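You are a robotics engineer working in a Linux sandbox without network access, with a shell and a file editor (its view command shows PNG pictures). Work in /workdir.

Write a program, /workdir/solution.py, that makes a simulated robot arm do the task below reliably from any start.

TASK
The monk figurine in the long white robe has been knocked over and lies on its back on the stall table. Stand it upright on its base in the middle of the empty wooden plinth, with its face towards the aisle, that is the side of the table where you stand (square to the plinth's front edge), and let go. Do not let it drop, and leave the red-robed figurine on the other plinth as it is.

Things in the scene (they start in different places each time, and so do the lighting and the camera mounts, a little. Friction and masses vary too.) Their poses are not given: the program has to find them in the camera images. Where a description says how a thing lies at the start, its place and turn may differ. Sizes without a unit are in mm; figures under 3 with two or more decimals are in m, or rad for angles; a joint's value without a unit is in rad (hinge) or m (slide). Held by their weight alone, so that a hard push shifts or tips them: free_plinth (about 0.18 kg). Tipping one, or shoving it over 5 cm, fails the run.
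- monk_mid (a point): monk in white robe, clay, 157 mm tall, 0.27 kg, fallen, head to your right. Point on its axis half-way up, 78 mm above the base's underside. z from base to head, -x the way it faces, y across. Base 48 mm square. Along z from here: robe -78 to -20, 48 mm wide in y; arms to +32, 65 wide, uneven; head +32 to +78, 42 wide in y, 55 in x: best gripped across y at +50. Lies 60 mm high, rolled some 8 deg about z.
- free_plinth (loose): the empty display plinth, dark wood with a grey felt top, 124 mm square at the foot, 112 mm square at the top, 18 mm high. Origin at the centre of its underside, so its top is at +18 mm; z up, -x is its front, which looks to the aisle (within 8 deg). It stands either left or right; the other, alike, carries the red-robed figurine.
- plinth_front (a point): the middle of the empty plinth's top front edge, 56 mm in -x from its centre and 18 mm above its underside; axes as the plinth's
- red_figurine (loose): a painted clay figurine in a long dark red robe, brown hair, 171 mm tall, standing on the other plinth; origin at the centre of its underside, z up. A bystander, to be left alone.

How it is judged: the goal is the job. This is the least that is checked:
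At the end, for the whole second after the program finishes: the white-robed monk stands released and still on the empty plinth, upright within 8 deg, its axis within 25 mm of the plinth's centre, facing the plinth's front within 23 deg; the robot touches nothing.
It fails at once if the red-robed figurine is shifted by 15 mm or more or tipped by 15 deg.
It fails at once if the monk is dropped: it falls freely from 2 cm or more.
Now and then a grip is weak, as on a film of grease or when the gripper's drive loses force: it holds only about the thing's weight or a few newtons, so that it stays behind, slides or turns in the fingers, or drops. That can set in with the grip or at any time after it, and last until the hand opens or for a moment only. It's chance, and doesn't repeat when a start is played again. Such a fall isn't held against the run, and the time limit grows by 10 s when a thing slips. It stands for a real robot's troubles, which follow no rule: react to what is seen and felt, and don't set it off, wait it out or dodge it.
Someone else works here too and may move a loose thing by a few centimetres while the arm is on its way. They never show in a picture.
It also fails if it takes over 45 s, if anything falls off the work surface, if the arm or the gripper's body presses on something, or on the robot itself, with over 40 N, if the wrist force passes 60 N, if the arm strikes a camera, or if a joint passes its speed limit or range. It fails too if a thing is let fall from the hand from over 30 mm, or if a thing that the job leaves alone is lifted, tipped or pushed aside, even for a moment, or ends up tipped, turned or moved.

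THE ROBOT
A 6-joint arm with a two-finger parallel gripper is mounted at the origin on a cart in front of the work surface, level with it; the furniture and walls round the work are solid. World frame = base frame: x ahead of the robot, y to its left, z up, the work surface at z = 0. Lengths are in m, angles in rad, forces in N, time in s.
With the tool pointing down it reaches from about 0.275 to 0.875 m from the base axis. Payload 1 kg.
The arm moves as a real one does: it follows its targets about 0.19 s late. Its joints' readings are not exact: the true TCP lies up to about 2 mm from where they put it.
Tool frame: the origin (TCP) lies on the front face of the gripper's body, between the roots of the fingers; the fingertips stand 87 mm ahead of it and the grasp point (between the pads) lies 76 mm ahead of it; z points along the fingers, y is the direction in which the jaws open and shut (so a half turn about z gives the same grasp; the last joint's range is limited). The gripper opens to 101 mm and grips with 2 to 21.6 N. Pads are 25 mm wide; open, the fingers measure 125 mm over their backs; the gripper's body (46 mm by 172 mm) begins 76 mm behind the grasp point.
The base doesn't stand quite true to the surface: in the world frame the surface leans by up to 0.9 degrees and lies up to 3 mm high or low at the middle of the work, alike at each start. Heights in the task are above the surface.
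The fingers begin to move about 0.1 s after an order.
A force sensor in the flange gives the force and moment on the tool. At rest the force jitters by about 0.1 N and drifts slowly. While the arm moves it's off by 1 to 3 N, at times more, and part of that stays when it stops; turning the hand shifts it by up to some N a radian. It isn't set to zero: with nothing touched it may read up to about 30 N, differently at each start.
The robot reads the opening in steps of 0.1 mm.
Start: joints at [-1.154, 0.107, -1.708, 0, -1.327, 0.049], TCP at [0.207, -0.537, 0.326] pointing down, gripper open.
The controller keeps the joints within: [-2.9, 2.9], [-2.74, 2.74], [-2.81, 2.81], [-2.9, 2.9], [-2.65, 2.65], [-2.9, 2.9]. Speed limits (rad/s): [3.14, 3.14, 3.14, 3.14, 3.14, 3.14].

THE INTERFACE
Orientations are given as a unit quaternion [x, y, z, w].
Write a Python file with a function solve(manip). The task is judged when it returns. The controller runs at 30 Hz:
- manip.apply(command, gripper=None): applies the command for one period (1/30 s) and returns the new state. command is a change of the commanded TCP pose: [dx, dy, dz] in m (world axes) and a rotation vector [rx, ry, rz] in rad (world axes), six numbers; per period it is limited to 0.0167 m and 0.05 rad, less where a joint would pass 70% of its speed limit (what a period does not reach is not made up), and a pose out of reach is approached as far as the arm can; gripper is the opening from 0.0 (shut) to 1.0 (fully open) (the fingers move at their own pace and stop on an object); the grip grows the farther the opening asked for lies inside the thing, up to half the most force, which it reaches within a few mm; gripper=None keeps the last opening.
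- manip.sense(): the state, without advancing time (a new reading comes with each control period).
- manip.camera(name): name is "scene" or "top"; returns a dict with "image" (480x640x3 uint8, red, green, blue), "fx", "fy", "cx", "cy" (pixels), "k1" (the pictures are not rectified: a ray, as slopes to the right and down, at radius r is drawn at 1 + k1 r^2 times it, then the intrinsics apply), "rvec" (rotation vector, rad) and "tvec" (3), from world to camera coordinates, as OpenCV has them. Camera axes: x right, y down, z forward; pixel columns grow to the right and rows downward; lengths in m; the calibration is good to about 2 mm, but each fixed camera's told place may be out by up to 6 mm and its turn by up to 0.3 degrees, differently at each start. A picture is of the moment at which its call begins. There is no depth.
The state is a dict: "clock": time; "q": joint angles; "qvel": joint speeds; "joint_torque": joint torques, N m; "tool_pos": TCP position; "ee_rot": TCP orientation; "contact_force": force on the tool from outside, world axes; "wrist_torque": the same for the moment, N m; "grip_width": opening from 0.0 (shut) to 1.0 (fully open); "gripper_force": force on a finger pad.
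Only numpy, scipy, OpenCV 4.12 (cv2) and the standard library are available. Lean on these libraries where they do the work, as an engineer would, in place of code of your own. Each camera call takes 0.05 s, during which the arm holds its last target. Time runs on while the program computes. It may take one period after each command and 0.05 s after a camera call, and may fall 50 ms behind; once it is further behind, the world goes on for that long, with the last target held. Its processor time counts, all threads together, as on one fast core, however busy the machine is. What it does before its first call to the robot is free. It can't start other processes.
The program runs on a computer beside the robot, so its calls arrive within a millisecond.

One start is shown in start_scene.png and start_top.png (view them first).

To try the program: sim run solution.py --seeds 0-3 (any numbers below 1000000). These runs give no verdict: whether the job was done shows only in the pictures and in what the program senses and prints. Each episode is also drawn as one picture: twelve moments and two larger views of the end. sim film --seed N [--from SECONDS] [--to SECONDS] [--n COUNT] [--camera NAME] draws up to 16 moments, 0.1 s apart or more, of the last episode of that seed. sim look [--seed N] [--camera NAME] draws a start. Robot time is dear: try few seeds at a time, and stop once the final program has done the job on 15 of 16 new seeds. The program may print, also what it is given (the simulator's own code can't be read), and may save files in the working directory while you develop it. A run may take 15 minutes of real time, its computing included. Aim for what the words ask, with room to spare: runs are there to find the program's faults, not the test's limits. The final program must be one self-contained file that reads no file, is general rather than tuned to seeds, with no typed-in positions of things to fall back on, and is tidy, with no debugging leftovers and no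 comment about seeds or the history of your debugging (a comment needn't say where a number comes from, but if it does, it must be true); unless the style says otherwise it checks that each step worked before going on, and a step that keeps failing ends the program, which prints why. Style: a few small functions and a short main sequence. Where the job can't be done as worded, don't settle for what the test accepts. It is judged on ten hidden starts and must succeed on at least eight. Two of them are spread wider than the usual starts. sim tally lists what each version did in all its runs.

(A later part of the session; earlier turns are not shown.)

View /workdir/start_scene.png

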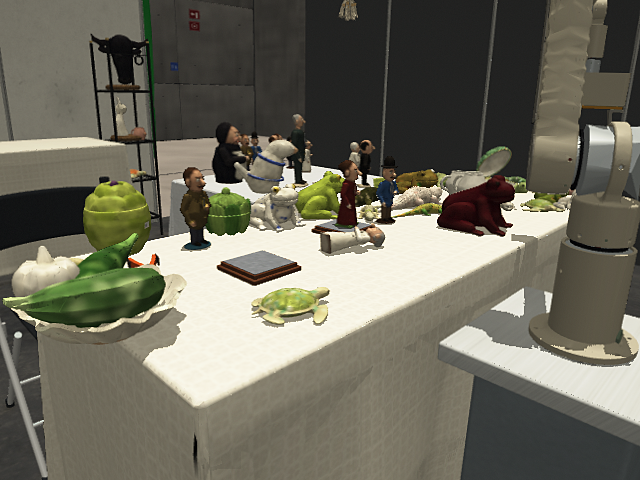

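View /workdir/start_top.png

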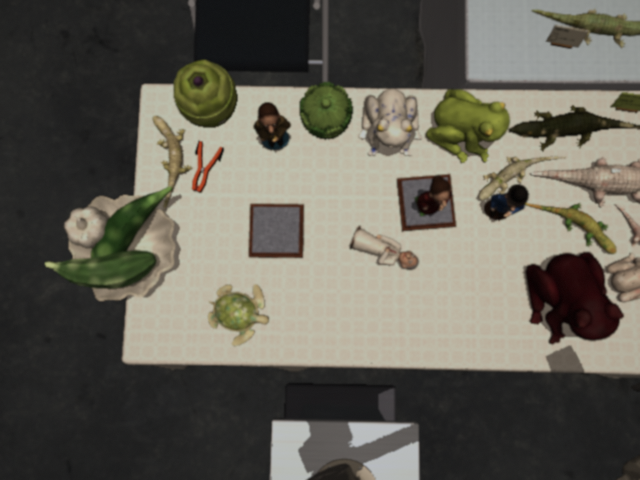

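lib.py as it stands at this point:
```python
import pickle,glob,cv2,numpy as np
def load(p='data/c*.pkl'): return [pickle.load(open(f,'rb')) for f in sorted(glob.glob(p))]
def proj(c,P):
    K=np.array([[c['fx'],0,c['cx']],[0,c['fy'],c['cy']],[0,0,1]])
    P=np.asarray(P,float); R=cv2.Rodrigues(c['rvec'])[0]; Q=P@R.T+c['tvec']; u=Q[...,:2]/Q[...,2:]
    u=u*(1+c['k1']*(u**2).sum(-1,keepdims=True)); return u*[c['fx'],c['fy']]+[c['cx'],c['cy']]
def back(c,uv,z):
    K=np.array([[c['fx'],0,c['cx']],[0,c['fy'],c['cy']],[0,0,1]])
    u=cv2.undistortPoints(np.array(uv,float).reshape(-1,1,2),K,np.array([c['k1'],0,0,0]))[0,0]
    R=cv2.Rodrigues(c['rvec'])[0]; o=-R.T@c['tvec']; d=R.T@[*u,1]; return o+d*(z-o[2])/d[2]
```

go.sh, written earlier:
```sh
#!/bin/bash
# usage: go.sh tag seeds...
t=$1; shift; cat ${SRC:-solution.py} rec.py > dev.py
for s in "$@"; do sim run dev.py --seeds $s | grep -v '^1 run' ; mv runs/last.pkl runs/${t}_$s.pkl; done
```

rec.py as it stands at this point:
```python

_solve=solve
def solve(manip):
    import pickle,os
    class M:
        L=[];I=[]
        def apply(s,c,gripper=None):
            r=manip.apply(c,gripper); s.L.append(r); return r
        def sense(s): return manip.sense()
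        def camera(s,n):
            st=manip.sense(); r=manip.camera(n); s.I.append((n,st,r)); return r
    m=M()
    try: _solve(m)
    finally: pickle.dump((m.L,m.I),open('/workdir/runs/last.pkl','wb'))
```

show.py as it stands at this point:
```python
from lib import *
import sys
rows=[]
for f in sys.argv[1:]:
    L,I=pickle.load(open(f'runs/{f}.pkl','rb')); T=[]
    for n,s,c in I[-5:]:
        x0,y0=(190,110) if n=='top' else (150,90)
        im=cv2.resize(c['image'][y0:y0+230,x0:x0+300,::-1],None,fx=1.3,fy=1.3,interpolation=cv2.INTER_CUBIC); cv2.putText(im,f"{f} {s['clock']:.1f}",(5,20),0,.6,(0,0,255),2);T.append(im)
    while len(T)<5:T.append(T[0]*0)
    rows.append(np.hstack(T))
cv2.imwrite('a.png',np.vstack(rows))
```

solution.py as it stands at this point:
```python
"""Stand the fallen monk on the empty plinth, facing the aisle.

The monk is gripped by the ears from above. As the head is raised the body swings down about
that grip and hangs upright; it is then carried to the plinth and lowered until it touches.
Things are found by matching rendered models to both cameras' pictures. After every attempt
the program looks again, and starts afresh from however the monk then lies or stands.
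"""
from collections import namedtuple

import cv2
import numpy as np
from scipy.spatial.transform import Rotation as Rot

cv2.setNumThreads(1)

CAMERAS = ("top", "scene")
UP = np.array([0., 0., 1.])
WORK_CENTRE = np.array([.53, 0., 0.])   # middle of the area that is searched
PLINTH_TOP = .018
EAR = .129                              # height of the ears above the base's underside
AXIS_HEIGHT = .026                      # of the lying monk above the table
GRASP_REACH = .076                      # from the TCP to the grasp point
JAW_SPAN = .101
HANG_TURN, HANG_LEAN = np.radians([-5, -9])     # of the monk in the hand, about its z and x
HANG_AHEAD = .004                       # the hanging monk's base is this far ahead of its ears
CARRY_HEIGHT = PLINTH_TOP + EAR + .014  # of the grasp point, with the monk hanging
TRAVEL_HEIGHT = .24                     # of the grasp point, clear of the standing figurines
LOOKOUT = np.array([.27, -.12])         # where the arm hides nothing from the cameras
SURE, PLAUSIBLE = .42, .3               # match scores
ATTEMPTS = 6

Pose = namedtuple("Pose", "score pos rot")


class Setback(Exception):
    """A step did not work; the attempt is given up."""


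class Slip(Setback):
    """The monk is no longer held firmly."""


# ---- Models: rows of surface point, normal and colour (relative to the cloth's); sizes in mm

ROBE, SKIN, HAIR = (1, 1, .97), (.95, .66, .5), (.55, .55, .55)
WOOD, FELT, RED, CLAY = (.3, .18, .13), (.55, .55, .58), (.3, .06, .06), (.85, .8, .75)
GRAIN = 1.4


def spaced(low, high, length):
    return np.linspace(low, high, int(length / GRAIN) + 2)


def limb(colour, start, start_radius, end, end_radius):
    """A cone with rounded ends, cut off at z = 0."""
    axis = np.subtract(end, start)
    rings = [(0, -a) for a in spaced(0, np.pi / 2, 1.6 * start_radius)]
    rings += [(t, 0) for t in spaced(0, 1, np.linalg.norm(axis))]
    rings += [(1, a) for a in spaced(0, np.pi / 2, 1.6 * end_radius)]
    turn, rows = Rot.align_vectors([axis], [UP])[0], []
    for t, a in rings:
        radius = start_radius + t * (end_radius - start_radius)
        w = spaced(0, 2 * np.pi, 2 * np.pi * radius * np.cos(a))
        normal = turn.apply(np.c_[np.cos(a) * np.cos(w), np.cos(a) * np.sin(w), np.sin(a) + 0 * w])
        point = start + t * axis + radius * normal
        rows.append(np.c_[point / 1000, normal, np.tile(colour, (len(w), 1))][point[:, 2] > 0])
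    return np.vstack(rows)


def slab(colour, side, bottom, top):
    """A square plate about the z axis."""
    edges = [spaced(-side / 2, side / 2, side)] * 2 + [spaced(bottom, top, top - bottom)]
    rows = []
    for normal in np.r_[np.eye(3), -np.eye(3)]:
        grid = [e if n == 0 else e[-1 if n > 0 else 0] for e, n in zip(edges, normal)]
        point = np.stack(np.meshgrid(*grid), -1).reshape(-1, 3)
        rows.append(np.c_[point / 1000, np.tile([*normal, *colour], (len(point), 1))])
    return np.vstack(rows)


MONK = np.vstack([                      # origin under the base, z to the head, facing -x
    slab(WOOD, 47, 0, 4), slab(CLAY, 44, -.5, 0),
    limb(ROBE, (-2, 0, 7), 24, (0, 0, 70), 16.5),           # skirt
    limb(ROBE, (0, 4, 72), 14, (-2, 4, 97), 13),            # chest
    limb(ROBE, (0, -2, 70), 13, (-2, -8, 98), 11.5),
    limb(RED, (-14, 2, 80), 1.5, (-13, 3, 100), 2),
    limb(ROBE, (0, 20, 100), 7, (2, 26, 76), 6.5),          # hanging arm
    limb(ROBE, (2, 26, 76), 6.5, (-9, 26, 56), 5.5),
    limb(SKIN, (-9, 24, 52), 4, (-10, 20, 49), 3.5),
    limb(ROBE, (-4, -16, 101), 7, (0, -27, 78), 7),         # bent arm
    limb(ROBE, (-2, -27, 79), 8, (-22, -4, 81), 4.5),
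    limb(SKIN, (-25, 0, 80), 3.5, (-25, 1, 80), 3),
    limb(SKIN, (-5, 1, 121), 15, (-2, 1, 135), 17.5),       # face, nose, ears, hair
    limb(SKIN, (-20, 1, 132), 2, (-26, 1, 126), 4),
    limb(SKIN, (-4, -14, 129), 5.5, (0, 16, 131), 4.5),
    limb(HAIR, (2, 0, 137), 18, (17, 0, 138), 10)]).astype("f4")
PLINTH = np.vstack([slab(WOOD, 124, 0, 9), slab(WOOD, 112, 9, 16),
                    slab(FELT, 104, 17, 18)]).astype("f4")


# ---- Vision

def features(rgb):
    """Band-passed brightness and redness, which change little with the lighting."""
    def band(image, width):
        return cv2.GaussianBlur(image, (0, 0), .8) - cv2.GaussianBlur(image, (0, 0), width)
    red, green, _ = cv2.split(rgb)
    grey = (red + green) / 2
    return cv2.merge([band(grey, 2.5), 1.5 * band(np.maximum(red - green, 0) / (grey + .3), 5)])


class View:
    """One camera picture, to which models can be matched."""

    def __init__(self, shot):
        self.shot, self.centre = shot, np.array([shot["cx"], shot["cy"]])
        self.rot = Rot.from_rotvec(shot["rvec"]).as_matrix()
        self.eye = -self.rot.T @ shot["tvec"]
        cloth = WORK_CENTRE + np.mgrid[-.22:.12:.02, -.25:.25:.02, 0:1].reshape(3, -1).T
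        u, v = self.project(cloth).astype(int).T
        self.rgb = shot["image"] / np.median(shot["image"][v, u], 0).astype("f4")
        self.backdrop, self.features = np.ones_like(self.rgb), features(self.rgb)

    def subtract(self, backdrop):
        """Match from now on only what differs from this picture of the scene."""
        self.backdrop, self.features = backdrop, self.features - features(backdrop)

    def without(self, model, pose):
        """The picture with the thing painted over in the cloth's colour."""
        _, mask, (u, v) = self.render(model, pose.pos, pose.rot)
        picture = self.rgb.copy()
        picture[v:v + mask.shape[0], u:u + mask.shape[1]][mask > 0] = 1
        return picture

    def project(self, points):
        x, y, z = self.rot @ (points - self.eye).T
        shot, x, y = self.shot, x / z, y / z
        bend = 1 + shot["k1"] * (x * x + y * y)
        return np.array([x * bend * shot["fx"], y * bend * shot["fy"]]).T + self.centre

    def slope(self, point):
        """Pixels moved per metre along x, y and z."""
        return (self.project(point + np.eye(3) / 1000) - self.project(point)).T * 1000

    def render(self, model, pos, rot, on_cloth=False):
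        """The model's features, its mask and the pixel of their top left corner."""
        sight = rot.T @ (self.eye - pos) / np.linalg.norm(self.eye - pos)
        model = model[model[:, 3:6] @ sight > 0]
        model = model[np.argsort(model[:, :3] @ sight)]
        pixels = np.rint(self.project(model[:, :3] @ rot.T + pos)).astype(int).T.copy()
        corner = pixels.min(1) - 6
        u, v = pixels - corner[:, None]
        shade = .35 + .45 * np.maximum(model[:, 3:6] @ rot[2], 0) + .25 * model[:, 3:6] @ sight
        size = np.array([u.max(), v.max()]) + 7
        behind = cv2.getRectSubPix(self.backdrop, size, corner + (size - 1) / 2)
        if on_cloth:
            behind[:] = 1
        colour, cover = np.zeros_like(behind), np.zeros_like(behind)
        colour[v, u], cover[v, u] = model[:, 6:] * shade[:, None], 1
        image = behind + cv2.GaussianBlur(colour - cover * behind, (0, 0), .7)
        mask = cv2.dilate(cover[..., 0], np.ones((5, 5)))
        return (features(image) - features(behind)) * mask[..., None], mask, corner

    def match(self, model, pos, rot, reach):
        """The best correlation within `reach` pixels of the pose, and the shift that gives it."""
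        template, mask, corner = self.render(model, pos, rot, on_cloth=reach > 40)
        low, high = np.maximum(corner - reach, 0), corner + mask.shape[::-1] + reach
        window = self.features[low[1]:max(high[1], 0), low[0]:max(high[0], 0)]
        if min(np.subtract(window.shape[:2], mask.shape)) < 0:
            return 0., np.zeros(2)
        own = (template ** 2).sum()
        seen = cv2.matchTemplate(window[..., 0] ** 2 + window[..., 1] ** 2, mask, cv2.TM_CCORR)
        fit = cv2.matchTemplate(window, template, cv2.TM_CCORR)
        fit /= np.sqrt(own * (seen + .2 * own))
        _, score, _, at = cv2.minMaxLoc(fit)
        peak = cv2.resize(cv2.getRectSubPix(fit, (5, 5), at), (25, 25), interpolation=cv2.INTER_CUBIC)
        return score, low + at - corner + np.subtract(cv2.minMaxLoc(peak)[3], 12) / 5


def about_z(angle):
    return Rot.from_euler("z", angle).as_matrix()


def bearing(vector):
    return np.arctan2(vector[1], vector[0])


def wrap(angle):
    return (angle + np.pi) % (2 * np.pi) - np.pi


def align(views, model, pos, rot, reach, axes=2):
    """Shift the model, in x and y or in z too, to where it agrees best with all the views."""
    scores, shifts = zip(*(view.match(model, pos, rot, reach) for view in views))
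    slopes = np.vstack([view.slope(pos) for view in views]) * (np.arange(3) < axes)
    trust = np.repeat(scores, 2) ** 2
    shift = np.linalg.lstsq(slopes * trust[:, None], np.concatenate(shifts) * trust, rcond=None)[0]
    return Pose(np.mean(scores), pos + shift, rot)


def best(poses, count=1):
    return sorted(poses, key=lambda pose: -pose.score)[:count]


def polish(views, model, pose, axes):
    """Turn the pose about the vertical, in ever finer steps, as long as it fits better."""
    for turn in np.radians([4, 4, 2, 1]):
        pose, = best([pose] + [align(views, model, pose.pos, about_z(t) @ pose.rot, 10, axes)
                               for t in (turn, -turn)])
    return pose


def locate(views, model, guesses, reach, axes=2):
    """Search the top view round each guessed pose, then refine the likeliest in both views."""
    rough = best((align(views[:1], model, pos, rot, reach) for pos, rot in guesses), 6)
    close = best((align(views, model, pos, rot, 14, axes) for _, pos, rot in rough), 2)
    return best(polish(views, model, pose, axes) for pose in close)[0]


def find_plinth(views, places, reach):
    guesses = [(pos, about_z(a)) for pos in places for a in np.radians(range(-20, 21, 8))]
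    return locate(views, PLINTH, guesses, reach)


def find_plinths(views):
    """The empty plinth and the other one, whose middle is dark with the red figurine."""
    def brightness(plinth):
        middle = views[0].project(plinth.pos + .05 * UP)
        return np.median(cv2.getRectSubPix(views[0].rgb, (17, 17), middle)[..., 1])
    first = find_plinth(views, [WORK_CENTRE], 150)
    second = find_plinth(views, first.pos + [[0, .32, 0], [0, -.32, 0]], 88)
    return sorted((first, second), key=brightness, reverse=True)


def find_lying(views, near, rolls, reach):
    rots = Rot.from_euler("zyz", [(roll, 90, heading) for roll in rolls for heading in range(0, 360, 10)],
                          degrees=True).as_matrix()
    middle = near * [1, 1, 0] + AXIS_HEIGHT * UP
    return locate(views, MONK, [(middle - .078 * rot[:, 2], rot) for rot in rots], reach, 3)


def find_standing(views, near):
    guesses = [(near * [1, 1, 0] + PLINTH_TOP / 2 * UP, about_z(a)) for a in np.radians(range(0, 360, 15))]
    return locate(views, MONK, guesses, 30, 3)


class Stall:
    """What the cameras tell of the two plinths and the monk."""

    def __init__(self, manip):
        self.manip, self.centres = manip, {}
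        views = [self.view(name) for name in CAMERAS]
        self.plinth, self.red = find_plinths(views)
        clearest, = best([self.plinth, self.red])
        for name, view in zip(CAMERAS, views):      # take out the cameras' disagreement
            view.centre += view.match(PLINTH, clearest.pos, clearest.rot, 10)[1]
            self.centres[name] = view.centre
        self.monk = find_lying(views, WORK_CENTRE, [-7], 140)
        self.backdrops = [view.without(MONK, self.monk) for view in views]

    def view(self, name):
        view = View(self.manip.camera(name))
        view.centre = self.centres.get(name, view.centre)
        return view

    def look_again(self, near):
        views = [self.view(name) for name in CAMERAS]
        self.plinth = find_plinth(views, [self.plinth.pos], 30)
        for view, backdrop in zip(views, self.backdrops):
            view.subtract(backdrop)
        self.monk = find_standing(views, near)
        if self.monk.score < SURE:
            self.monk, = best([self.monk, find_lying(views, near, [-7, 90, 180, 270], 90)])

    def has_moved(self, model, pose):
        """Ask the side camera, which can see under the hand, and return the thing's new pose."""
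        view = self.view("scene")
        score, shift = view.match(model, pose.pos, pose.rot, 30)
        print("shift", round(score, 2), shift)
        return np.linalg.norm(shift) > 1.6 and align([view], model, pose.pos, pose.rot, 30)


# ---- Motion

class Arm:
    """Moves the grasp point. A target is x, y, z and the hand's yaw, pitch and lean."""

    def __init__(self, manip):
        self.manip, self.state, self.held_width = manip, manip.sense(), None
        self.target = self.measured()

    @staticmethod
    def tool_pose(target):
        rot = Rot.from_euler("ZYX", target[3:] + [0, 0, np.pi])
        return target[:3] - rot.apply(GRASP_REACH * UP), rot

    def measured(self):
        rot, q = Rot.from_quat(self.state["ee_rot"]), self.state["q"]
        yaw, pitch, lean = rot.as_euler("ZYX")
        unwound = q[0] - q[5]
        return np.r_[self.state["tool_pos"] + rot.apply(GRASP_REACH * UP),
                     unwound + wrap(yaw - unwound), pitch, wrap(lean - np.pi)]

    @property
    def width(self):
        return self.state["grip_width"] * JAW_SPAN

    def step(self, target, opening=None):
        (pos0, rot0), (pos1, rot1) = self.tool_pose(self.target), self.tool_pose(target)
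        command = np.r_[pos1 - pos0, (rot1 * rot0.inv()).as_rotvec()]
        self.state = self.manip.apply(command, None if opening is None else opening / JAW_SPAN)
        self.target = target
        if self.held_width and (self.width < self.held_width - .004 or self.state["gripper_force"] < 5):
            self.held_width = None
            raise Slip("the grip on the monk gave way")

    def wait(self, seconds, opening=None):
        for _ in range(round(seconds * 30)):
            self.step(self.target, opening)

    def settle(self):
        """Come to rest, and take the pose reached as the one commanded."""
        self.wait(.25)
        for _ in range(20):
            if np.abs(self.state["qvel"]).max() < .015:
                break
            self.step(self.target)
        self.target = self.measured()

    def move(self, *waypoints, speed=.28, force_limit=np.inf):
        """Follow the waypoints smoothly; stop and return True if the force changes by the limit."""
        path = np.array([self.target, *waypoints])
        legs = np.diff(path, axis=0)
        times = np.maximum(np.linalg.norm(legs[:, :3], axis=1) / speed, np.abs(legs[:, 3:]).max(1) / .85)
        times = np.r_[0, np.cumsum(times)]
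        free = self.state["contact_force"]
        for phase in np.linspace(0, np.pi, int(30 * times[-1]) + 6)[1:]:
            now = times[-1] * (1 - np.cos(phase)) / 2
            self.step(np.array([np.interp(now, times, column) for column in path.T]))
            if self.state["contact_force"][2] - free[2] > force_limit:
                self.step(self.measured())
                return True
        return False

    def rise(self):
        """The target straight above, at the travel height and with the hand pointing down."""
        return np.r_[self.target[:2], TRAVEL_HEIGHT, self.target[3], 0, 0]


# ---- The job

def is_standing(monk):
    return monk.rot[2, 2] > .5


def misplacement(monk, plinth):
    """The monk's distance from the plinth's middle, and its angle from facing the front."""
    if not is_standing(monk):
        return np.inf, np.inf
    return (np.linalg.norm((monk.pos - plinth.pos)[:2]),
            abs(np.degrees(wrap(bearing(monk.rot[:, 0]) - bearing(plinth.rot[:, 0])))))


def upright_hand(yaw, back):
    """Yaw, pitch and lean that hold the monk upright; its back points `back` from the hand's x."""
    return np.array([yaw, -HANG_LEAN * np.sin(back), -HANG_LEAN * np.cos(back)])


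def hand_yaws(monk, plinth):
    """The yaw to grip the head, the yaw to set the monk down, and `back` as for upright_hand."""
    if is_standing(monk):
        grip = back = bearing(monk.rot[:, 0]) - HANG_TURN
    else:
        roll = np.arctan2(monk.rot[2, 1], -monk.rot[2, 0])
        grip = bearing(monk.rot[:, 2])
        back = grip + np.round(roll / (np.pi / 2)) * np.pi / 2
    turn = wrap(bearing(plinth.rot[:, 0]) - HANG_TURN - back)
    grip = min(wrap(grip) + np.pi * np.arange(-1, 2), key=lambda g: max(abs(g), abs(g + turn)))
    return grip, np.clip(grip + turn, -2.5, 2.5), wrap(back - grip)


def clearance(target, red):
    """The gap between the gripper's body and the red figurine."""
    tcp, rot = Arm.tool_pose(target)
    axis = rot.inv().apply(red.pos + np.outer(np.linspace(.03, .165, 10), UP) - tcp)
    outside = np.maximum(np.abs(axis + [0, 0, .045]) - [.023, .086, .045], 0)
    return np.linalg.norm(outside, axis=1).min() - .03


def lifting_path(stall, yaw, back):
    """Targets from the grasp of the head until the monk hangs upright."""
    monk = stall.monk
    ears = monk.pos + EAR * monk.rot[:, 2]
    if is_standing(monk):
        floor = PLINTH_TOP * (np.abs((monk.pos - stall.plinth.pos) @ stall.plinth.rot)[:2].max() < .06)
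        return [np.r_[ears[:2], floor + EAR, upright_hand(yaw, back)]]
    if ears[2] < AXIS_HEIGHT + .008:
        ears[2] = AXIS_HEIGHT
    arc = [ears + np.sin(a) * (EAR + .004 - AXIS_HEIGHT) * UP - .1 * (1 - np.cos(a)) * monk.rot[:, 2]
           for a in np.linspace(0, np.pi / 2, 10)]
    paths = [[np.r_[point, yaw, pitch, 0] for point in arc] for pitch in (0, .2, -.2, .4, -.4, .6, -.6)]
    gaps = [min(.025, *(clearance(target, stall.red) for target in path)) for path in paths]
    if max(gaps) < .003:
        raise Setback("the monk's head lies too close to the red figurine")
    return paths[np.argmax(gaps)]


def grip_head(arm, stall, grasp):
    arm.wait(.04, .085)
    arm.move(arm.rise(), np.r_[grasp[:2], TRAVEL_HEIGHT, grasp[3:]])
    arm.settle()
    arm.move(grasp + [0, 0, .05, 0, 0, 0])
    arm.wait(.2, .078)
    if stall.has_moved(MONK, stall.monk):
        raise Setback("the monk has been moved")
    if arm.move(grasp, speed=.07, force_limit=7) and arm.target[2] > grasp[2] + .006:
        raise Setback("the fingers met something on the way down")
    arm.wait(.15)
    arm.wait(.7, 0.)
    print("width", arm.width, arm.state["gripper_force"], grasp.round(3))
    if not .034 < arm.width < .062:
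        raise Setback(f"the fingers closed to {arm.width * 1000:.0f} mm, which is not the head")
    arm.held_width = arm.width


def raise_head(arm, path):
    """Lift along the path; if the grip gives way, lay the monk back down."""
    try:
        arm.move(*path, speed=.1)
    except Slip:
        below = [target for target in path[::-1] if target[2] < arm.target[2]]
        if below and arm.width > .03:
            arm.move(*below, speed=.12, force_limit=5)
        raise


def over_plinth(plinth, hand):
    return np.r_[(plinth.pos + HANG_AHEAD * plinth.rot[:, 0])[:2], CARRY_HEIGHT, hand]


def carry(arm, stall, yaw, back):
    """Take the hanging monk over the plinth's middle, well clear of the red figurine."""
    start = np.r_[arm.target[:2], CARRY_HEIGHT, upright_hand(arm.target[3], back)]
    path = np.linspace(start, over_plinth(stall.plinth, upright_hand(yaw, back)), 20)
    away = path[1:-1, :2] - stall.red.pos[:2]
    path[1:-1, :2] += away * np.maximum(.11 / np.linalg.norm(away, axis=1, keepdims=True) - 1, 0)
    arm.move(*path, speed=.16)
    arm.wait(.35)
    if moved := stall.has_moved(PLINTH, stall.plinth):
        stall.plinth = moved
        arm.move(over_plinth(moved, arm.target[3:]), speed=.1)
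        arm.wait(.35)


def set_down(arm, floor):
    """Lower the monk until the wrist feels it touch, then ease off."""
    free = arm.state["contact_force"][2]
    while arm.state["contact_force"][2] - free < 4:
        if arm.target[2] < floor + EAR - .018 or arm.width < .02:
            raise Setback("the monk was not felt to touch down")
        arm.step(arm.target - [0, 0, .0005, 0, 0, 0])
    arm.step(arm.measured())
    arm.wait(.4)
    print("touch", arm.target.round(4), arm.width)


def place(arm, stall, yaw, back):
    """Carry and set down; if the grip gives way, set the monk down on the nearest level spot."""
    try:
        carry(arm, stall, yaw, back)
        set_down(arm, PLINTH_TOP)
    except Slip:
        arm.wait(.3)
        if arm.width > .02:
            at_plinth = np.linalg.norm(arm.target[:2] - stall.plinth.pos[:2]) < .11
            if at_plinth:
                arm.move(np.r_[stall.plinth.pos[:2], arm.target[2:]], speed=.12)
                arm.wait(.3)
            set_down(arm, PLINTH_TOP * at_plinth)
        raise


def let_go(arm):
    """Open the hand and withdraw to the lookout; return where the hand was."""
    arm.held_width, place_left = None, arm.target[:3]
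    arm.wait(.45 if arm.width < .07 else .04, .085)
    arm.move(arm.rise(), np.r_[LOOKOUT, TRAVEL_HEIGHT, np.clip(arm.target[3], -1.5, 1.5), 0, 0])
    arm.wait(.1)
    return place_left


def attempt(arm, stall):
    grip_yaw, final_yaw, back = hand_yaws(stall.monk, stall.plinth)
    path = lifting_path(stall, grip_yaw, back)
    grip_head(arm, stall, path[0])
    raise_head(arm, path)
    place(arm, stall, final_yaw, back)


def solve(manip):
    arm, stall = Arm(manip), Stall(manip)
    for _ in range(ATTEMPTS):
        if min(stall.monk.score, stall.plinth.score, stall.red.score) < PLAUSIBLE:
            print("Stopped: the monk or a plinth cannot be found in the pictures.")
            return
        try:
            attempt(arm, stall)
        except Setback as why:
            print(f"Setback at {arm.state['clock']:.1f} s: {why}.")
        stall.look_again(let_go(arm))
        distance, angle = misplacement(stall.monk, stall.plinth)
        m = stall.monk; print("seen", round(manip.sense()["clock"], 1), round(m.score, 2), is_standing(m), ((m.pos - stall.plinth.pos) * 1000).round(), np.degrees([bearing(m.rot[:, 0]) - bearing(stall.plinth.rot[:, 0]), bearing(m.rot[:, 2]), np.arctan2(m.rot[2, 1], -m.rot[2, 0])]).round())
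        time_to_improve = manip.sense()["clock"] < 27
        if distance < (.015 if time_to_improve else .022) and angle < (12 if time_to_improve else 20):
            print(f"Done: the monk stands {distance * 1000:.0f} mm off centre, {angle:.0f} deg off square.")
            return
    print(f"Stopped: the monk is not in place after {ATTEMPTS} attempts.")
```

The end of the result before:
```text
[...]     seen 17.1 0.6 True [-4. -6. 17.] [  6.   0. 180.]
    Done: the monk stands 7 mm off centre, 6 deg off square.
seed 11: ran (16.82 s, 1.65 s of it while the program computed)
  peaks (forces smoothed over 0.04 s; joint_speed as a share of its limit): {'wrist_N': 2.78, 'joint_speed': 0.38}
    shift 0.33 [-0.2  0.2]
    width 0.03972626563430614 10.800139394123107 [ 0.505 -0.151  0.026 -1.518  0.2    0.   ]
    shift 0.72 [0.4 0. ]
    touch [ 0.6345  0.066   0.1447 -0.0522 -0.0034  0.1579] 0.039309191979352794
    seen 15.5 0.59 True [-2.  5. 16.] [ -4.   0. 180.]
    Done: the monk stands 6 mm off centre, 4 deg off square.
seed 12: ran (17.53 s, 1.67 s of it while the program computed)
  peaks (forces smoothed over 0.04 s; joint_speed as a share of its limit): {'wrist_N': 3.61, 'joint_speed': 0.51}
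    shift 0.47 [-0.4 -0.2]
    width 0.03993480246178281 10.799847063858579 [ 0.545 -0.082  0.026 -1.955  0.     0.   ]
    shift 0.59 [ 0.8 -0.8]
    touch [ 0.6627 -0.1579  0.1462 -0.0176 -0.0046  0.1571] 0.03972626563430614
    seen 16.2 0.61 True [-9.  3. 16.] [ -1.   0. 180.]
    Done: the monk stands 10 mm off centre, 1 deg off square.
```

```bash
cd /workdir; python3 - <<'E'
s=open('solution.py').read()
s=s.replace('''HANG_TURN, HANG_LEAN = np.radians([-5, -9])     # of the monk in the hand, about its z and x
HANG_AHEAD = .004                       # the hanging monk's base is this far ahead of its ears
''','''HANG_LEAN, HANG_PITCH, HANG_TURN = np.radians([-9, 5, -5])  # of the monk in the hand: x, y, z
''')
s=s.replace("    return np.array([yaw, -HANG_LEAN * np.sin(back), -HANG_LEAN * np.cos(back)])","    lean, pitch, _ = about_z(back) @ [-HANG_LEAN, -HANG_PITCH, 0]\n    return np.array([yaw, pitch, lean])")
s=s.replace("(plinth.pos + HANG_AHEAD * plinth.rot[:, 0])[:2]","plinth.pos[:2]")
open('solution.py','w').write(s)
s=open('rec.py').read()
s=s.replace("            r=manip.apply(c,gripper); s.L.append(r); return r","""            if gripper is not None: s.g=gripper
            if s.L and s.t0 is None and s.L[-1]['gripper_force']>10: s.t0=s.L[-1]['clock']
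            if INJ and s.t0 is not None and 0<s.L[-1]['clock']-s.t0-INJ<.3: r=manip.apply(c,.43)
            else: r=manip.apply(c,s.g)
            s.L.append(r); return r""").replace("L=[];I=[]","L=[];I=[];t0=None;g=None").replace("    class M","    INJ=float(open('/workdir/inj').read())\n    class M")
open('rec.py','w').write(s)
E
for p in "13 1.0" "14 1.5" "15 2.4" "16 3.0" "17 3.5"; do set -- $p; echo $2 > inj; ./go.sh c $1 | grep -v -e drawn -e printed; done; echo 0 > inj
cat > show2.py <<'E'
from lib import *
import sys
rows=[]
for f in sys.argv[1:]:
    L,I=pickle.load(open(f'runs/{f}.pkl','rb')); T=[]
    J=[j for j,i in enumerate(I) if i[0]=='top']; J=[J[0]]+[k for j in (J[1:2]+J[-1:]) for k in (j,j+1)]
    for n,s,c in [I[j] for j in J]:
        x0,y0=(190,110) if n=='top' else (150,100)
        im=cv2.resize(c['image'][y0:y0+230,x0:x0+300,::-1],None,fx=1.3,fy=1.3,interpolation=cv2.INTER_CUBIC); cv2.putText(im,f"{f} {s['clock']:.1f}",(5,20),0,.6,(0,0,255),2);T.append(im)
    rows.append(np.hstack(T))
cv2.imwrite('a.png',np.vstack(rows))
E
python3 show2.py c_{13..17}
```

View /workdir/a.png

```text
seed 13: stopped at 45.00 s: out of time (45.0 s, 7.69 s of it while the program computed)
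  peaks (forces smoothed over 0.04 s; joint_speed as a share of its limit): {'wrist_N': 12.35, 'joint_speed': 0.56}; upsets: ['white_monk was moved 32 mm at 3.8 s']
    shift 0.33 [15.2 -0.8]
    Setback at 5.4 s: the monk has been moved.
    seen 9.3 0.57 False [-44. 309.  25.] [ 172. -102.   -7.]
    shift 0.35 [-0.4  1.6]
    Setback at 11.8 s: the monk has been moved.
    seen 15.5 0.58 False [-43. 309.  24.] [ 171. -103.   -7.]
    shift 0.34 [-0.2  1.2]
    width 0.03983053404804448 10.80034237151267 [ 0.516  0.058  0.026 -1.798  0.2    0.   ]
    Setback at 21.3 s: the grip on the monk gave way.
    seen 25.5 0.43 False [-51. 306.  24.] [-175.  -89.  -90.]
    shift 0.23 [-0.2  0.8]
    width 0.04222870756402621 9.799321809380217 [ 0.539  0.051  0.026  1.588 -0.6    0.   ]
    Setback at 34.4 s: the grip on the monk gave way.
    seen 38.8 0.59 False [-43. 305.  24.] [177. -97.  -7.]
    shift 0.37 [-0.4  0.6]
seed 14: ran (33.41 s, 4.74 s of it while the program computed)
  peaks (forces smoothed over 0.04 s; joint_speed as a share of its limit): {'wrist_N': 7.3, 'joint_speed': 0.62}
    shift 0.36 [ 0.  -1.8]
    Setback at 5.0 s: the monk has been moved.
    seen 8.4 0.52 False [-97. 249.  23.] [-181.  -85.   -7.]
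    shift 0.36 [-0.2 -1. ]
    width 0.0373280921183244 10.751074166242915 [ 0.476  0.01   0.026 -1.484  0.     0.   ]
    Setback at 15.3 s: the grip on the monk gave way.
    seen 19.3 0.54 False [-117.  253.   22.] [-170.  -74.   -7.]
    shift 0.38 [ 0.  -1.6]
    width 0.03983053404804448 10.8002697781194 [ 0.48   0.018  0.026 -1.292  0.     0.   ]
    shift 0.68 [-0.4 -0.4]
    touch [ 0.5631 -0.1105  0.1459  0.1927 -0.0913  0.158 ] 0.039517728806829466
    seen 32.1 0.61 True [-2.  4. 14.] [ -1.   0. 180.]
    Done: the monk stands 4 mm off centre, 1 deg off square.
seed 15: ran (36.86 s, 4.24 s of it while the program computed)
  peaks (forces smoothed over 0.04 s; joint_speed as a share of its limit): {'wrist_N': 8.35, 'joint_speed': 0.44}
    shift 0.43 [-0.4  0.4]
    width 0.03983053404804448 10.799903807637747 [ 0.545 -0.027  0.026 -1.745  0.     0.   ]
    touch [ 0.5666  0.0767  0.1638 -1.6731 -0.088   0.1622] 0.0005213420686916816
    Setback at 9.9 s: the grip on the monk gave way.
    seen 12.8 0.5 True [ -50. -115.    2.] [-107.    0.  180.]
    shift 0.44 [0.4 1.6]
    Setback at 15.2 s: the monk has been moved.
    seen 18.6 0.4 True [ -51. -114.   11.] [-106.    0.  180.]
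    shift 0.44 [0.2 5.4]
    Setback at 21.0 s: the monk has been moved.
    seen 23.4 0.58 True [ -50. -115.   -0.] [-108.    0.  180.]
    shift 0.46 [0.4 0.2]
    width 0.03993480246178281 10.800083884969354 [ 0.55   0.086  0.129 -1.937 -0.087  0.157]
    shift 0.74 [-0.2  0. ]
    touch [ 0.6021  0.2021  0.1488 -0.0526 -0.0909  0.1606] 0.03993480246178281
    seen 35.6 0.63 True [-5.  3. 16.] [  1.   0. 180.]
    Done: the monk stands 6 mm off centre, 1 deg off square.
seed 16: ran (39.11 s, 10.01 s of it while the program computed)
  peaks (forces smoothed over 0.04 s; joint_speed as a share of its limit): {'wrist_N': 2.7, 'joint_speed': 0.36}; upsets: ['white_monk was moved 20 mm at 3.6 s']
    shift 0.4 [-6.2 -3.6]
    Setback at 5.0 s: the monk has been moved.
    seen 8.6 0.57 False [-70. 254.  26.] [-172.  -84.   -7.]
    shift 0.4 [-0.6  2.4]
    Setback at 11.0 s: the monk has been moved.
    seen 14.5 0.58 False [-70. 254.  26.] [-173.  -84.   -7.]
    shift 0.4 [-0.6  2.4]
    Setback at 16.9 s: the monk has been moved.
    seen 20.4 0.58 False [-70. 254.  25.] [-173.  -84.   -7.]
    shift 0.39 [-0.6  2.4]
    Setback at 22.8 s: the monk has been moved.
    seen 26.2 0.58 False [-70. 254.  26.] [-173.  -84.   -7.]
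    shift 0.39 [-0.6  2.4]
    Setback at 28.6 s: the monk has been moved.
    seen 31.9 0.58 False [-70. 254.  26.] [-172.  -84.   -7.]
    shift 0.4 [-0.6  2.4]
    Setback at 34.4 s: the monk has been moved.
    seen 37.8 0.57 False [-70. 254.  26.] [-171.  -84.   -7.]
    Stopped: the monk is not in place after 6 attempts.
seed 17: stopped at 45.00 s: out of time (45.0 s, 7.21 s of it while the program computed)
  peaks (forces smoothed over 0.04 s; joint_speed as a share of its limit): {'wrist_N': 8.18, 'joint_speed': 0.46}
    shift 0.33 [-0.8  0.4]
    width 0.03983053404804448 10.799786130519351 [ 0.565 -0.048  0.026 -1.885 -0.2    0.   ]
    touch [ 0.636   0.2345  0.1603 -0.6238 -0.0953  0.1682] 0.023668929918602342
    Setback at 12.4 s: the grip on the monk gave way.
    seen 16.8 0.49 False [  60. -102.   27.] [-176.   61.  180.]
    shift 0.32 [1.2 7.8]
    Setback at 20.5 s: the monk has been moved.
    seen 25.3 0.49 False [  60. -102.   28.] [-177.   61.  180.]
    shift 0.31 [0.8 7.8]
    Setback at 29.0 s: the monk has been moved.
    seen 33.6 0.49 False [  60. -102.   27.] [-176.   61.  180.]
    shift 0.32 [1.2 8.4]
    Setback at 37.3 s: the monk has been moved.
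    seen 42.0 0.49 False [  60. -102.   27.] [-176.   61.  180.]
```

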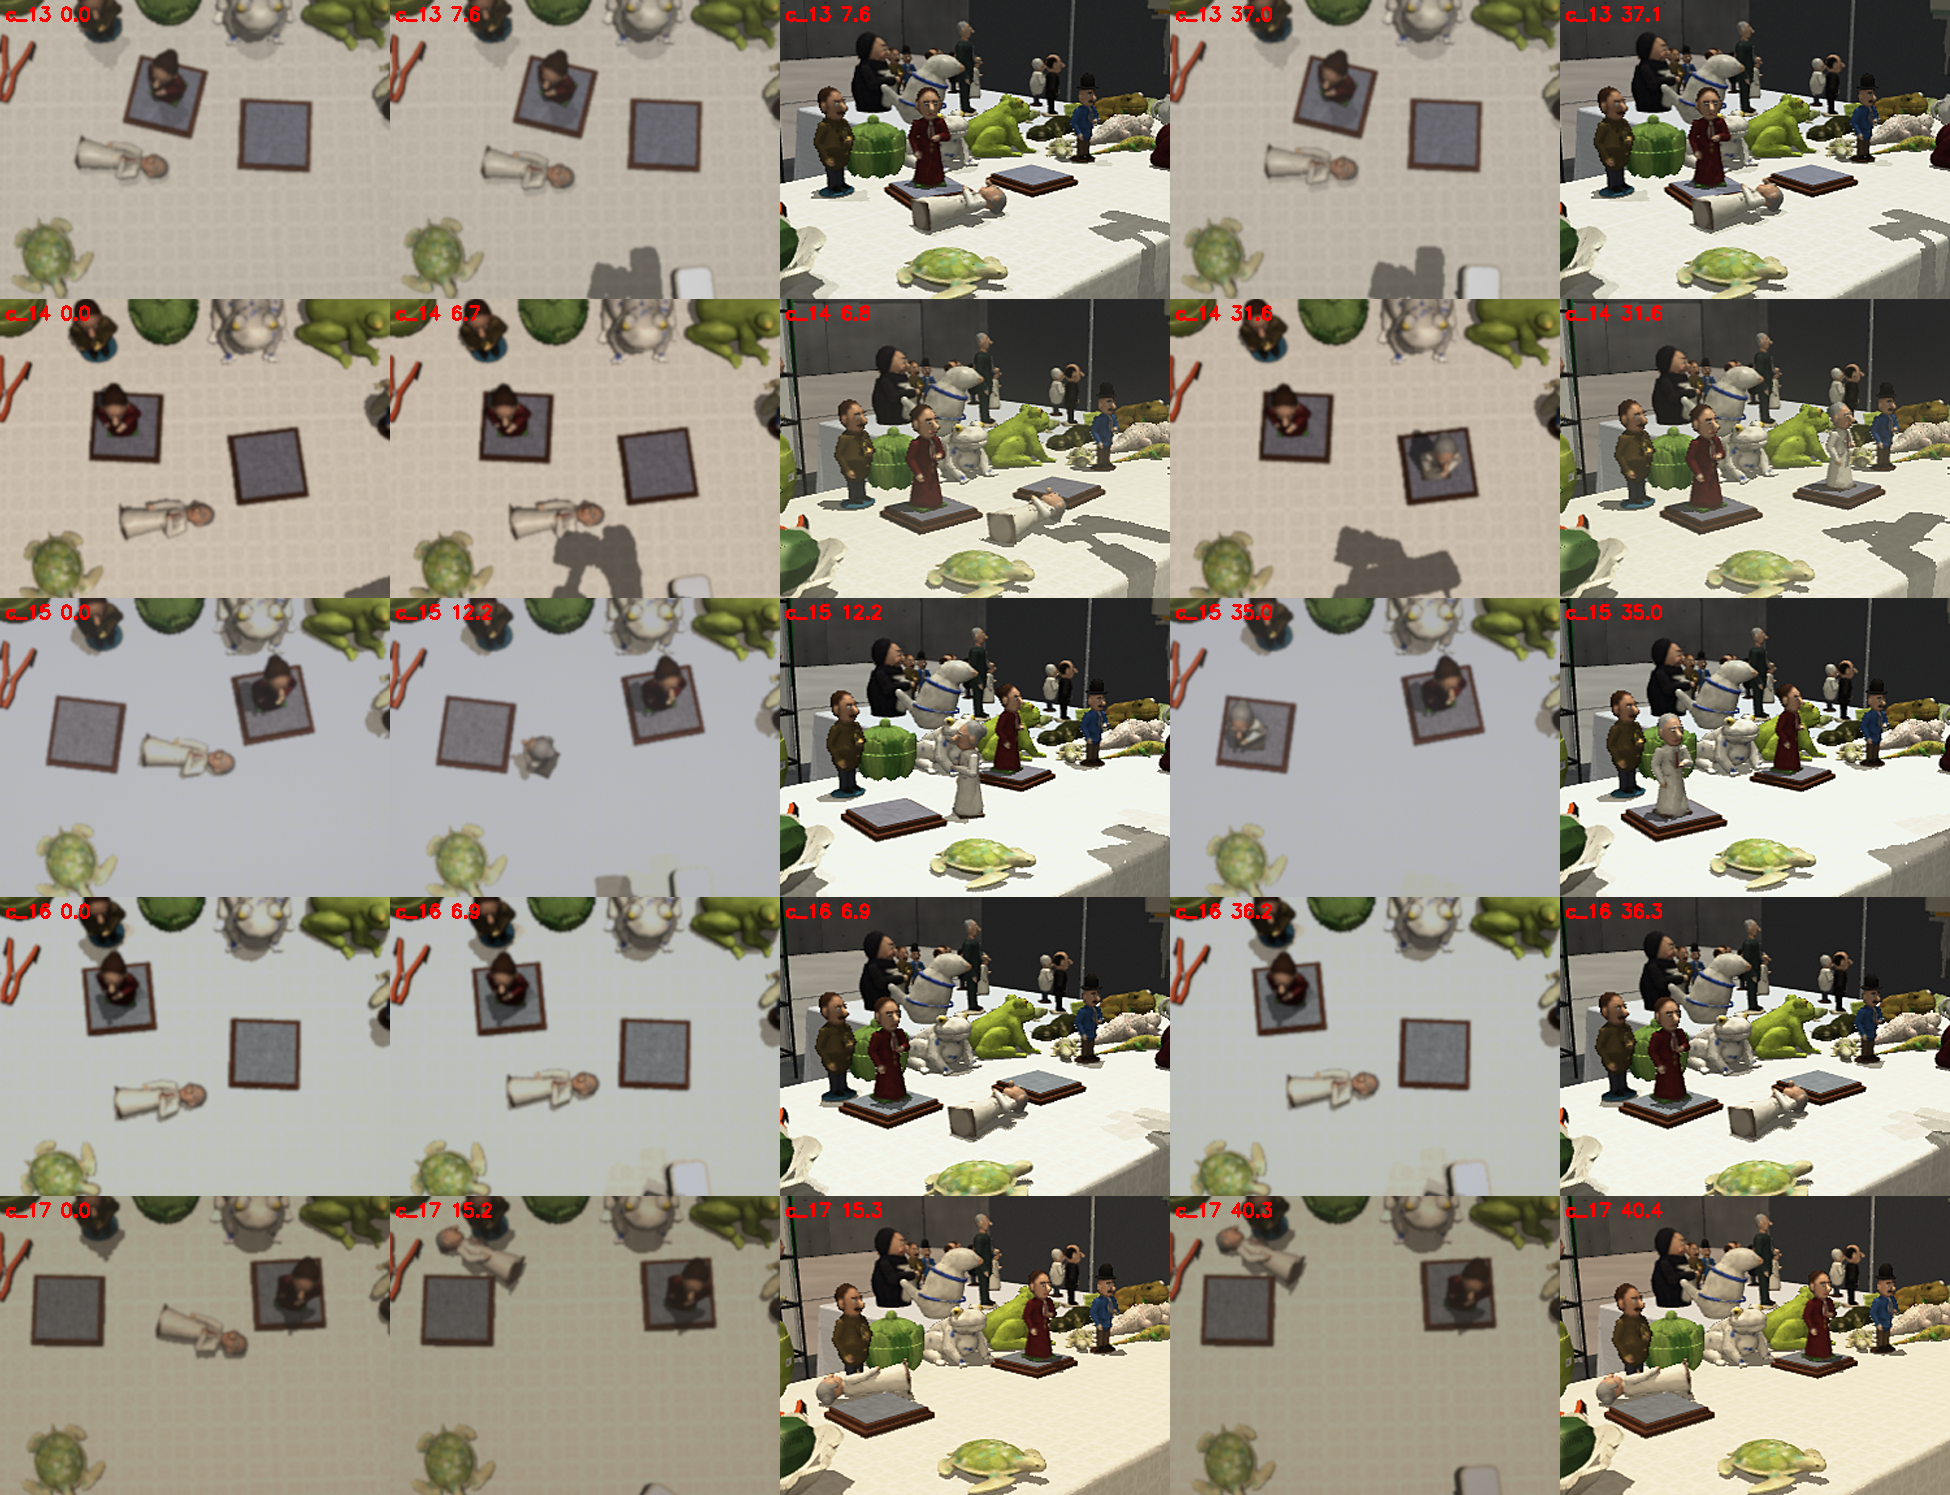

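```bash
cd /workdir; python3 - <<'E'
import pickle,numpy as np
np.set_printoptions(suppress=True)
for f,a,b in (('c_13',19.4,22),('c_13',30.2,35),('c_14',13.5,16),('c_17',9.3,12.6)):
  L,I=pickle.load(open(f'runs/{f}.pkl','rb')); print(f)
  for s in [s for s in L if a<s['clock']<b][::3]: print(round(s['clock'],2),s['tool_pos'].round(3),s['contact_force'].round(1),round(s['grip_width']*101,1),round(s['gripper_force'],1))
E
sim film --seed 17 --from 9.8 --to 13.4 --n 16 --camera scene; sim film --seed 13 --from 30 --to 35 --n 16 --camera scene
```

```text
c_13
19.42 [0.513 0.044 0.102] [-0.7 13.7  3.5] 50.8 0.0
19.52 [0.513 0.044 0.102] [-0.7 13.5  4.4] 39.9 10.8
19.62 [0.513 0.044 0.102] [-0.8 13.8  4.3] 39.8 10.8
19.72 [0.513 0.044 0.102] [-0.9 13.7  4.2] 39.8 10.8
19.82 [0.513 0.044 0.102] [-0.6 13.8  4.5] 39.8 10.8
19.92 [0.513 0.044 0.102] [-0.9 13.5  4.7] 39.8 10.8
20.02 [0.513 0.044 0.102] [ 0.1 14.2  3.1] 39.8 10.8
20.12 [0.512 0.044 0.103] [-0.6 13.   1.5] 39.8 10.8
20.22 [0.512 0.044 0.108] [-0.8 13.9  1.7] 39.8 10.8
20.32 [0.512 0.045 0.116] [-0.6 14.3  1.1] 39.8 10.8
20.42 [0.513 0.047 0.126] [-0.3 12.4  1.2] 39.8 10.8
20.52 [0.514 0.05  0.137] [ 0.2 13.2  1.5] 39.8 10.8
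20.62 [0.516 0.055 0.149] [-0.5 13.2  1.6] 39.8 10.8
20.72 [0.517 0.061 0.161] [-0.7 12.3  2.9] 42.3 0.0
20.82 [0.521 0.068 0.173] [-1.3 14.1  4.2] 43.3 0.0
20.92 [0.521 0.07  0.175] [-0.1 13.7  3.9] 43.4 0.0
21.02 [0.519 0.067 0.171] [-0.4 13.8  4. ] 34.6 0.0
21.12 [0.519 0.062 0.163] [-0.7 13.9  4.6] 20.9 0.0
21.22 [0.516 0.056 0.15 ] [-0.1 14.4  4. ] 6.7 0.0
21.32 [0.52  0.051 0.142] [ 1.3 14.6 12.3] 0.8 3.8
21.42 [0.527 0.049 0.14 ] [ 3.7 14.  15.7] 0.5 5.7
21.52 [0.525 0.049 0.14 ] [ 2.  14.3 12.7] 9.4 4.2
21.62 [0.523 0.05  0.138] [ 1.2 14.7  9.2] 23.0 2.7
21.72 [0.519 0.049 0.135] [-0.  13.   4.6] 37.3 0.4
21.82 [0.515 0.049 0.132] [-0.7 12.9  5.9] 51.6 1.0
21.92 [0.515 0.049 0.132] [-0.3 13.6  5. ] 65.9 0.6
c_13
30.23 [0.54  0.008 0.193] [2.7 9.5 2.7] 85.0 0.0
30.32 [0.54  0.008 0.165] [ 3.2 10.   1.2] 85.0 0.0
30.43 [0.539 0.008 0.148] [3.  9.7 0.8] 85.0 0.0
30.52 [0.539 0.009 0.142] [ 2.2 10.3  1.1] 79.3 0.0
30.68 [0.54  0.009 0.141] [2.3 9.6 2. ] 78.1 0.0
30.77 [0.541 0.009 0.14 ] [2.5 9.6 2.7] 78.0 0.0
30.88 [0.541 0.009 0.137] [ 2.7 10.4  2.2] 78.0 0.0
30.98 [0.54  0.009 0.131] [ 2.6 10.   2.7] 78.0 0.0
31.07 [0.54  0.009 0.124] [3.5 8.7 2.6] 78.0 0.0
31.18 [0.54  0.009 0.115] [2.7 9.8 2.2] 78.0 0.0
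31.27 [0.54  0.009 0.106] [2.5 9.6 2.3] 78.0 0.0
31.38 [0.539 0.009 0.099] [ 2.7 10.5  2.5] 78.0 0.0
31.48 [0.539 0.009 0.093] [ 2.7 10.1  2.4] 78.0 0.0
31.57 [0.539 0.009 0.091] [2.3 9.3 1.9] 78.0 0.0
31.68 [0.54  0.009 0.09 ] [3.3 9.6 2.7] 78.0 0.0
31.77 [0.54  0.009 0.09 ] [3.1 9.4 2.4] 69.1 0.0
31.88 [0.54  0.009 0.089] [3.1 9.6 2.6] 55.5 0.0
31.98 [0.54  0.009 0.089] [3.1 9.7 3.4] 42.2 9.9
32.08 [0.54  0.009 0.089] [3.3 9.4 2.6] 42.2 9.8
32.17 [0.54  0.009 0.089] [3.3 9.6 3.2] 42.2 9.8
32.27 [0.54  0.009 0.089] [3.3 9.4 3.3] 42.2 9.8
32.38 [0.54  0.009 0.089] [3.5 9.3 3.1] 42.2 9.8
32.48 [0.54  0.009 0.089] [3.5 9.4 2.8] 42.2 9.8
32.58 [0.539 0.009 0.09 ] [ 3.4 10.1  1.1] 42.2 9.8
32.67 [0.538 0.009 0.094] [ 2.5 10.3  0.2] 42.1 9.6
32.77 [0.538 0.01  0.101] [2.5 9.7 0.1] 42.0 9.5
32.88 [0.538 0.011 0.11 ] [2.6 9.8 1.4] 41.6 9.6
32.98 [0.538 0.014 0.121] [ 1.8 10.1 -0.1] 41.0 9.6
33.08 [0.539 0.018 0.132] [ 2.  10.8  1.2] 40.2 9.7
33.17 [0.539 0.024 0.144] [ 3.1 11.  -0.6] 39.1 9.8
33.27 [0.539 0.032 0.156] [ 2.  10.3  0.6] 38.3 10.5
33.38 [0.539 0.042 0.167] [ 2.9  9.  -0.2] 38.2 10.6
33.48 [0.539 0.051 0.175] [ 2.4 11.2  1.1] 38.0 10.7
33.58 [0.539 0.053 0.178] [2.4 9.8 0.3] 38.0 10.7
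33.67 [0.539 0.051 0.176] [ 3.1 10.8  0.2] 38.0 10.7
33.77 [0.54  0.044 0.17 ] [ 2.7 10.   3.2] 38.0 10.7
33.88 [0.54  0.035 0.162] [3.3 9.3 3.9] 38.0 10.7
33.98 [0.541 0.026 0.149] [3.2 8.9 2.8] 37.8 10.7
34.08 [0.54  0.019 0.135] [3.6 9.8 1.4] 37.7 10.7
34.17 [0.54  0.014 0.12 ] [3.8 9.8 2. ] 37.7 10.7
34.27 [0.54  0.011 0.108] [3.  9.2 1.7] 37.6 10.7
34.38 [0.539 0.01  0.098] [3.2 9.6 1.3] 37.6 10.7
34.48 [0.539 0.009 0.092] [2.3 9.1 0.9] 37.6 10.7
34.58 [0.539 0.01  0.091] [ 2.6 10.4  2. ] 46.5 0.0
34.67 [0.54  0.009 0.09 ] [ 2.4 10.3  2.4] 60.2 0.0
34.77 [0.54  0.009 0.09 ] [ 2.1 10.3  2. ] 74.4 0.0
34.88 [0.54  0.009 0.09 ] [ 2.7 10.4  1.9] 83.5 0.0
34.98 [0.54  0.009 0.09 ] [ 2.6 10.2  2.1] 84.9 0.0
c_14
13.52 [0.474 0.036 0.173] [ 3.1  2.4 -3.4] 37.1 10.8
13.62 [0.473 0.046 0.183] [ 3.8  2.4 -3.8] 37.0 10.8
13.72 [0.472 0.057 0.192] [ 4.1  1.6 -3.8] 37.0 10.8
13.82 [0.471 0.068 0.198] [ 3.8  3.1 -4.7] 37.0 10.8
13.92 [0.471 0.078 0.204] [ 3.8  2.2 -2.2] 41.0 0.1
14.02 [0.471 0.087 0.208] [ 4.   3.5 -2. ] 43.2 0.1
14.12 [0.47  0.09  0.208] [ 4.2  3.6 -2.1] 43.4 0.0
14.22 [0.471 0.087 0.208] [ 4.5  4.5 -3. ] 39.9 10.8
14.32 [0.471 0.081 0.206] [ 5.   3.7 -2.9] 39.9 10.8
14.42 [0.473 0.071 0.202] [ 5.3  3.5 -1.5] 39.9 10.8
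14.52 [0.474 0.059 0.196] [ 3.7  2.2 -1.2] 39.9 10.8
14.62 [0.474 0.047 0.185] [ 4.7  2.4 -2. ] 39.9 10.8
14.72 [0.473 0.037 0.173] [ 3.6  2.2 -2.4] 39.9 10.8
14.82 [0.474 0.027 0.16 ] [ 4.6  2.5 -1.4] 39.9 10.8
14.92 [0.475 0.02  0.146] [ 3.6  2.7 -1.5] 39.9 10.8
15.02 [0.475 0.016 0.133] [ 3.   1.7 -1.9] 39.9 10.8
15.12 [0.476 0.013 0.121] [ 5.5  1.9 -1.8] 39.9 10.8
15.22 [0.476 0.011 0.112] [ 3.3  3.1 -2. ] 39.8 10.8
15.32 [0.477 0.011 0.11 ] [1.8 3.4 6.5] 39.8 10.8
15.42 [0.478 0.011 0.11 ] [ 3.5  2.8 -0.2] 41.5 0.0
15.52 [0.476 0.011 0.109] [ 3.4  2.5 -1.4] 53.2 0.0
15.62 [0.477 0.012 0.111] [ 4.   2.7 -1.1] 67.1 0.0
15.72 [0.476 0.012 0.11 ] [ 3.1  2.5 -2. ] 80.8 0.0
15.82 [0.477 0.012 0.111] [ 2.8  3.6 -1.2] 84.5 0.0
15.92 [0.476 0.012 0.111] [ 3.4  3.3 -2.4] 85.0 0.0
c_17
9.31 [0.588 0.073 0.237] [ 8.1  0.5 -6.1] 39.6 10.8
9.41 [0.589 0.081 0.237] [ 8.4 -0.1 -5. ] 39.6 10.8
9.51 [0.59  0.09  0.237] [ 7.4  1.3 -5.2] 39.6 10.8
9.61 [0.591 0.099 0.236] [ 6.8  0.1 -5.2] 39.6 10.8
9.71 [0.593 0.109 0.237] [ 7.   0.2 -5.4] 39.6 10.8
9.81 [0.595 0.119 0.237] [ 7.1  0.5 -5.2] 39.6 10.8
9.91 [0.597 0.129 0.236] [ 7.2  0.4 -4.6] 39.6 10.8
10.01 [0.599 0.139 0.236] [ 5.9  0.5 -3.8] 39.6 10.8
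10.11 [0.603 0.149 0.239] [ 6.7  0.6 -2.5] 42.9 0.1
10.21 [0.606 0.157 0.241] [ 6.7  0.7 -1.4] 43.4 0.3
10.31 [0.607 0.16  0.24 ] [ 6.5  0.6 -1.8] 43.4 0.4
10.41 [0.607 0.161 0.24 ] [ 6.3 -0.3 -1.4] 38.6 0.3
10.51 [0.608 0.162 0.239] [ 6.5 -1.3 -0.6] 34.2 10.4
10.61 [0.609 0.165 0.239] [ 5.8 -2.9  2.2] 34.1 11.6
10.71 [0.611 0.174 0.241] [ 6.6 -2.4  3.2] 33.5 12.7
10.81 [0.614 0.186 0.241] [ 6.5 -1.4  4.1] 32.8 14.0
10.91 [0.617 0.201 0.241] [7.4 0.7 2.2] 30.0 9.5
11.01 [0.618 0.214 0.24 ] [7.2 1.8 2.1] 27.8 10.2
11.11 [0.619 0.222 0.238] [7.8 1.4 2.1] 26.8 10.7
11.21 [0.619 0.226 0.237] [7.  1.9 0.6] 25.5 8.3
11.31 [0.62  0.227 0.237] [7.7 1.7 1.4] 24.9 8.7
11.41 [0.62  0.227 0.237] [7.9 1.  1.5] 24.9 8.8
11.51 [0.62  0.227 0.237] [7.6 1.6 2. ] 24.9 8.9
11.61 [0.62  0.227 0.236] [7.7 1.4 2.4] 24.9 9.3
11.71 [0.621 0.228 0.236] [7.5 1.2 3.3] 24.7 9.7
11.81 [0.622 0.228 0.236] [8.5 1.2 4.3] 24.4 10.0
11.91 [0.622 0.228 0.235] [8.5 1.8 4.7] 24.2 10.3
12.01 [0.623 0.228 0.235] [8.2 2.  5.8] 23.9 10.7
12.11 [0.623 0.229 0.235] [8.2 1.6 4.9] 23.8 10.3
12.21 [0.624 0.229 0.235] [8.2 0.9 3.3] 23.8 9.8
12.31 [0.624 0.229 0.235] [8.1 1.4 3.1] 23.7 9.5
12.41 [0.624 0.229 0.235] [7.6 1.3 3.1] 23.7 9.5
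12.51 [0.624 0.229 0.235] [7.7 1.4 2.6] 23.7 9.5
picture: /workdir/pics/part_1_17.png
picture: /workdir/pics/part_2_13.png
```

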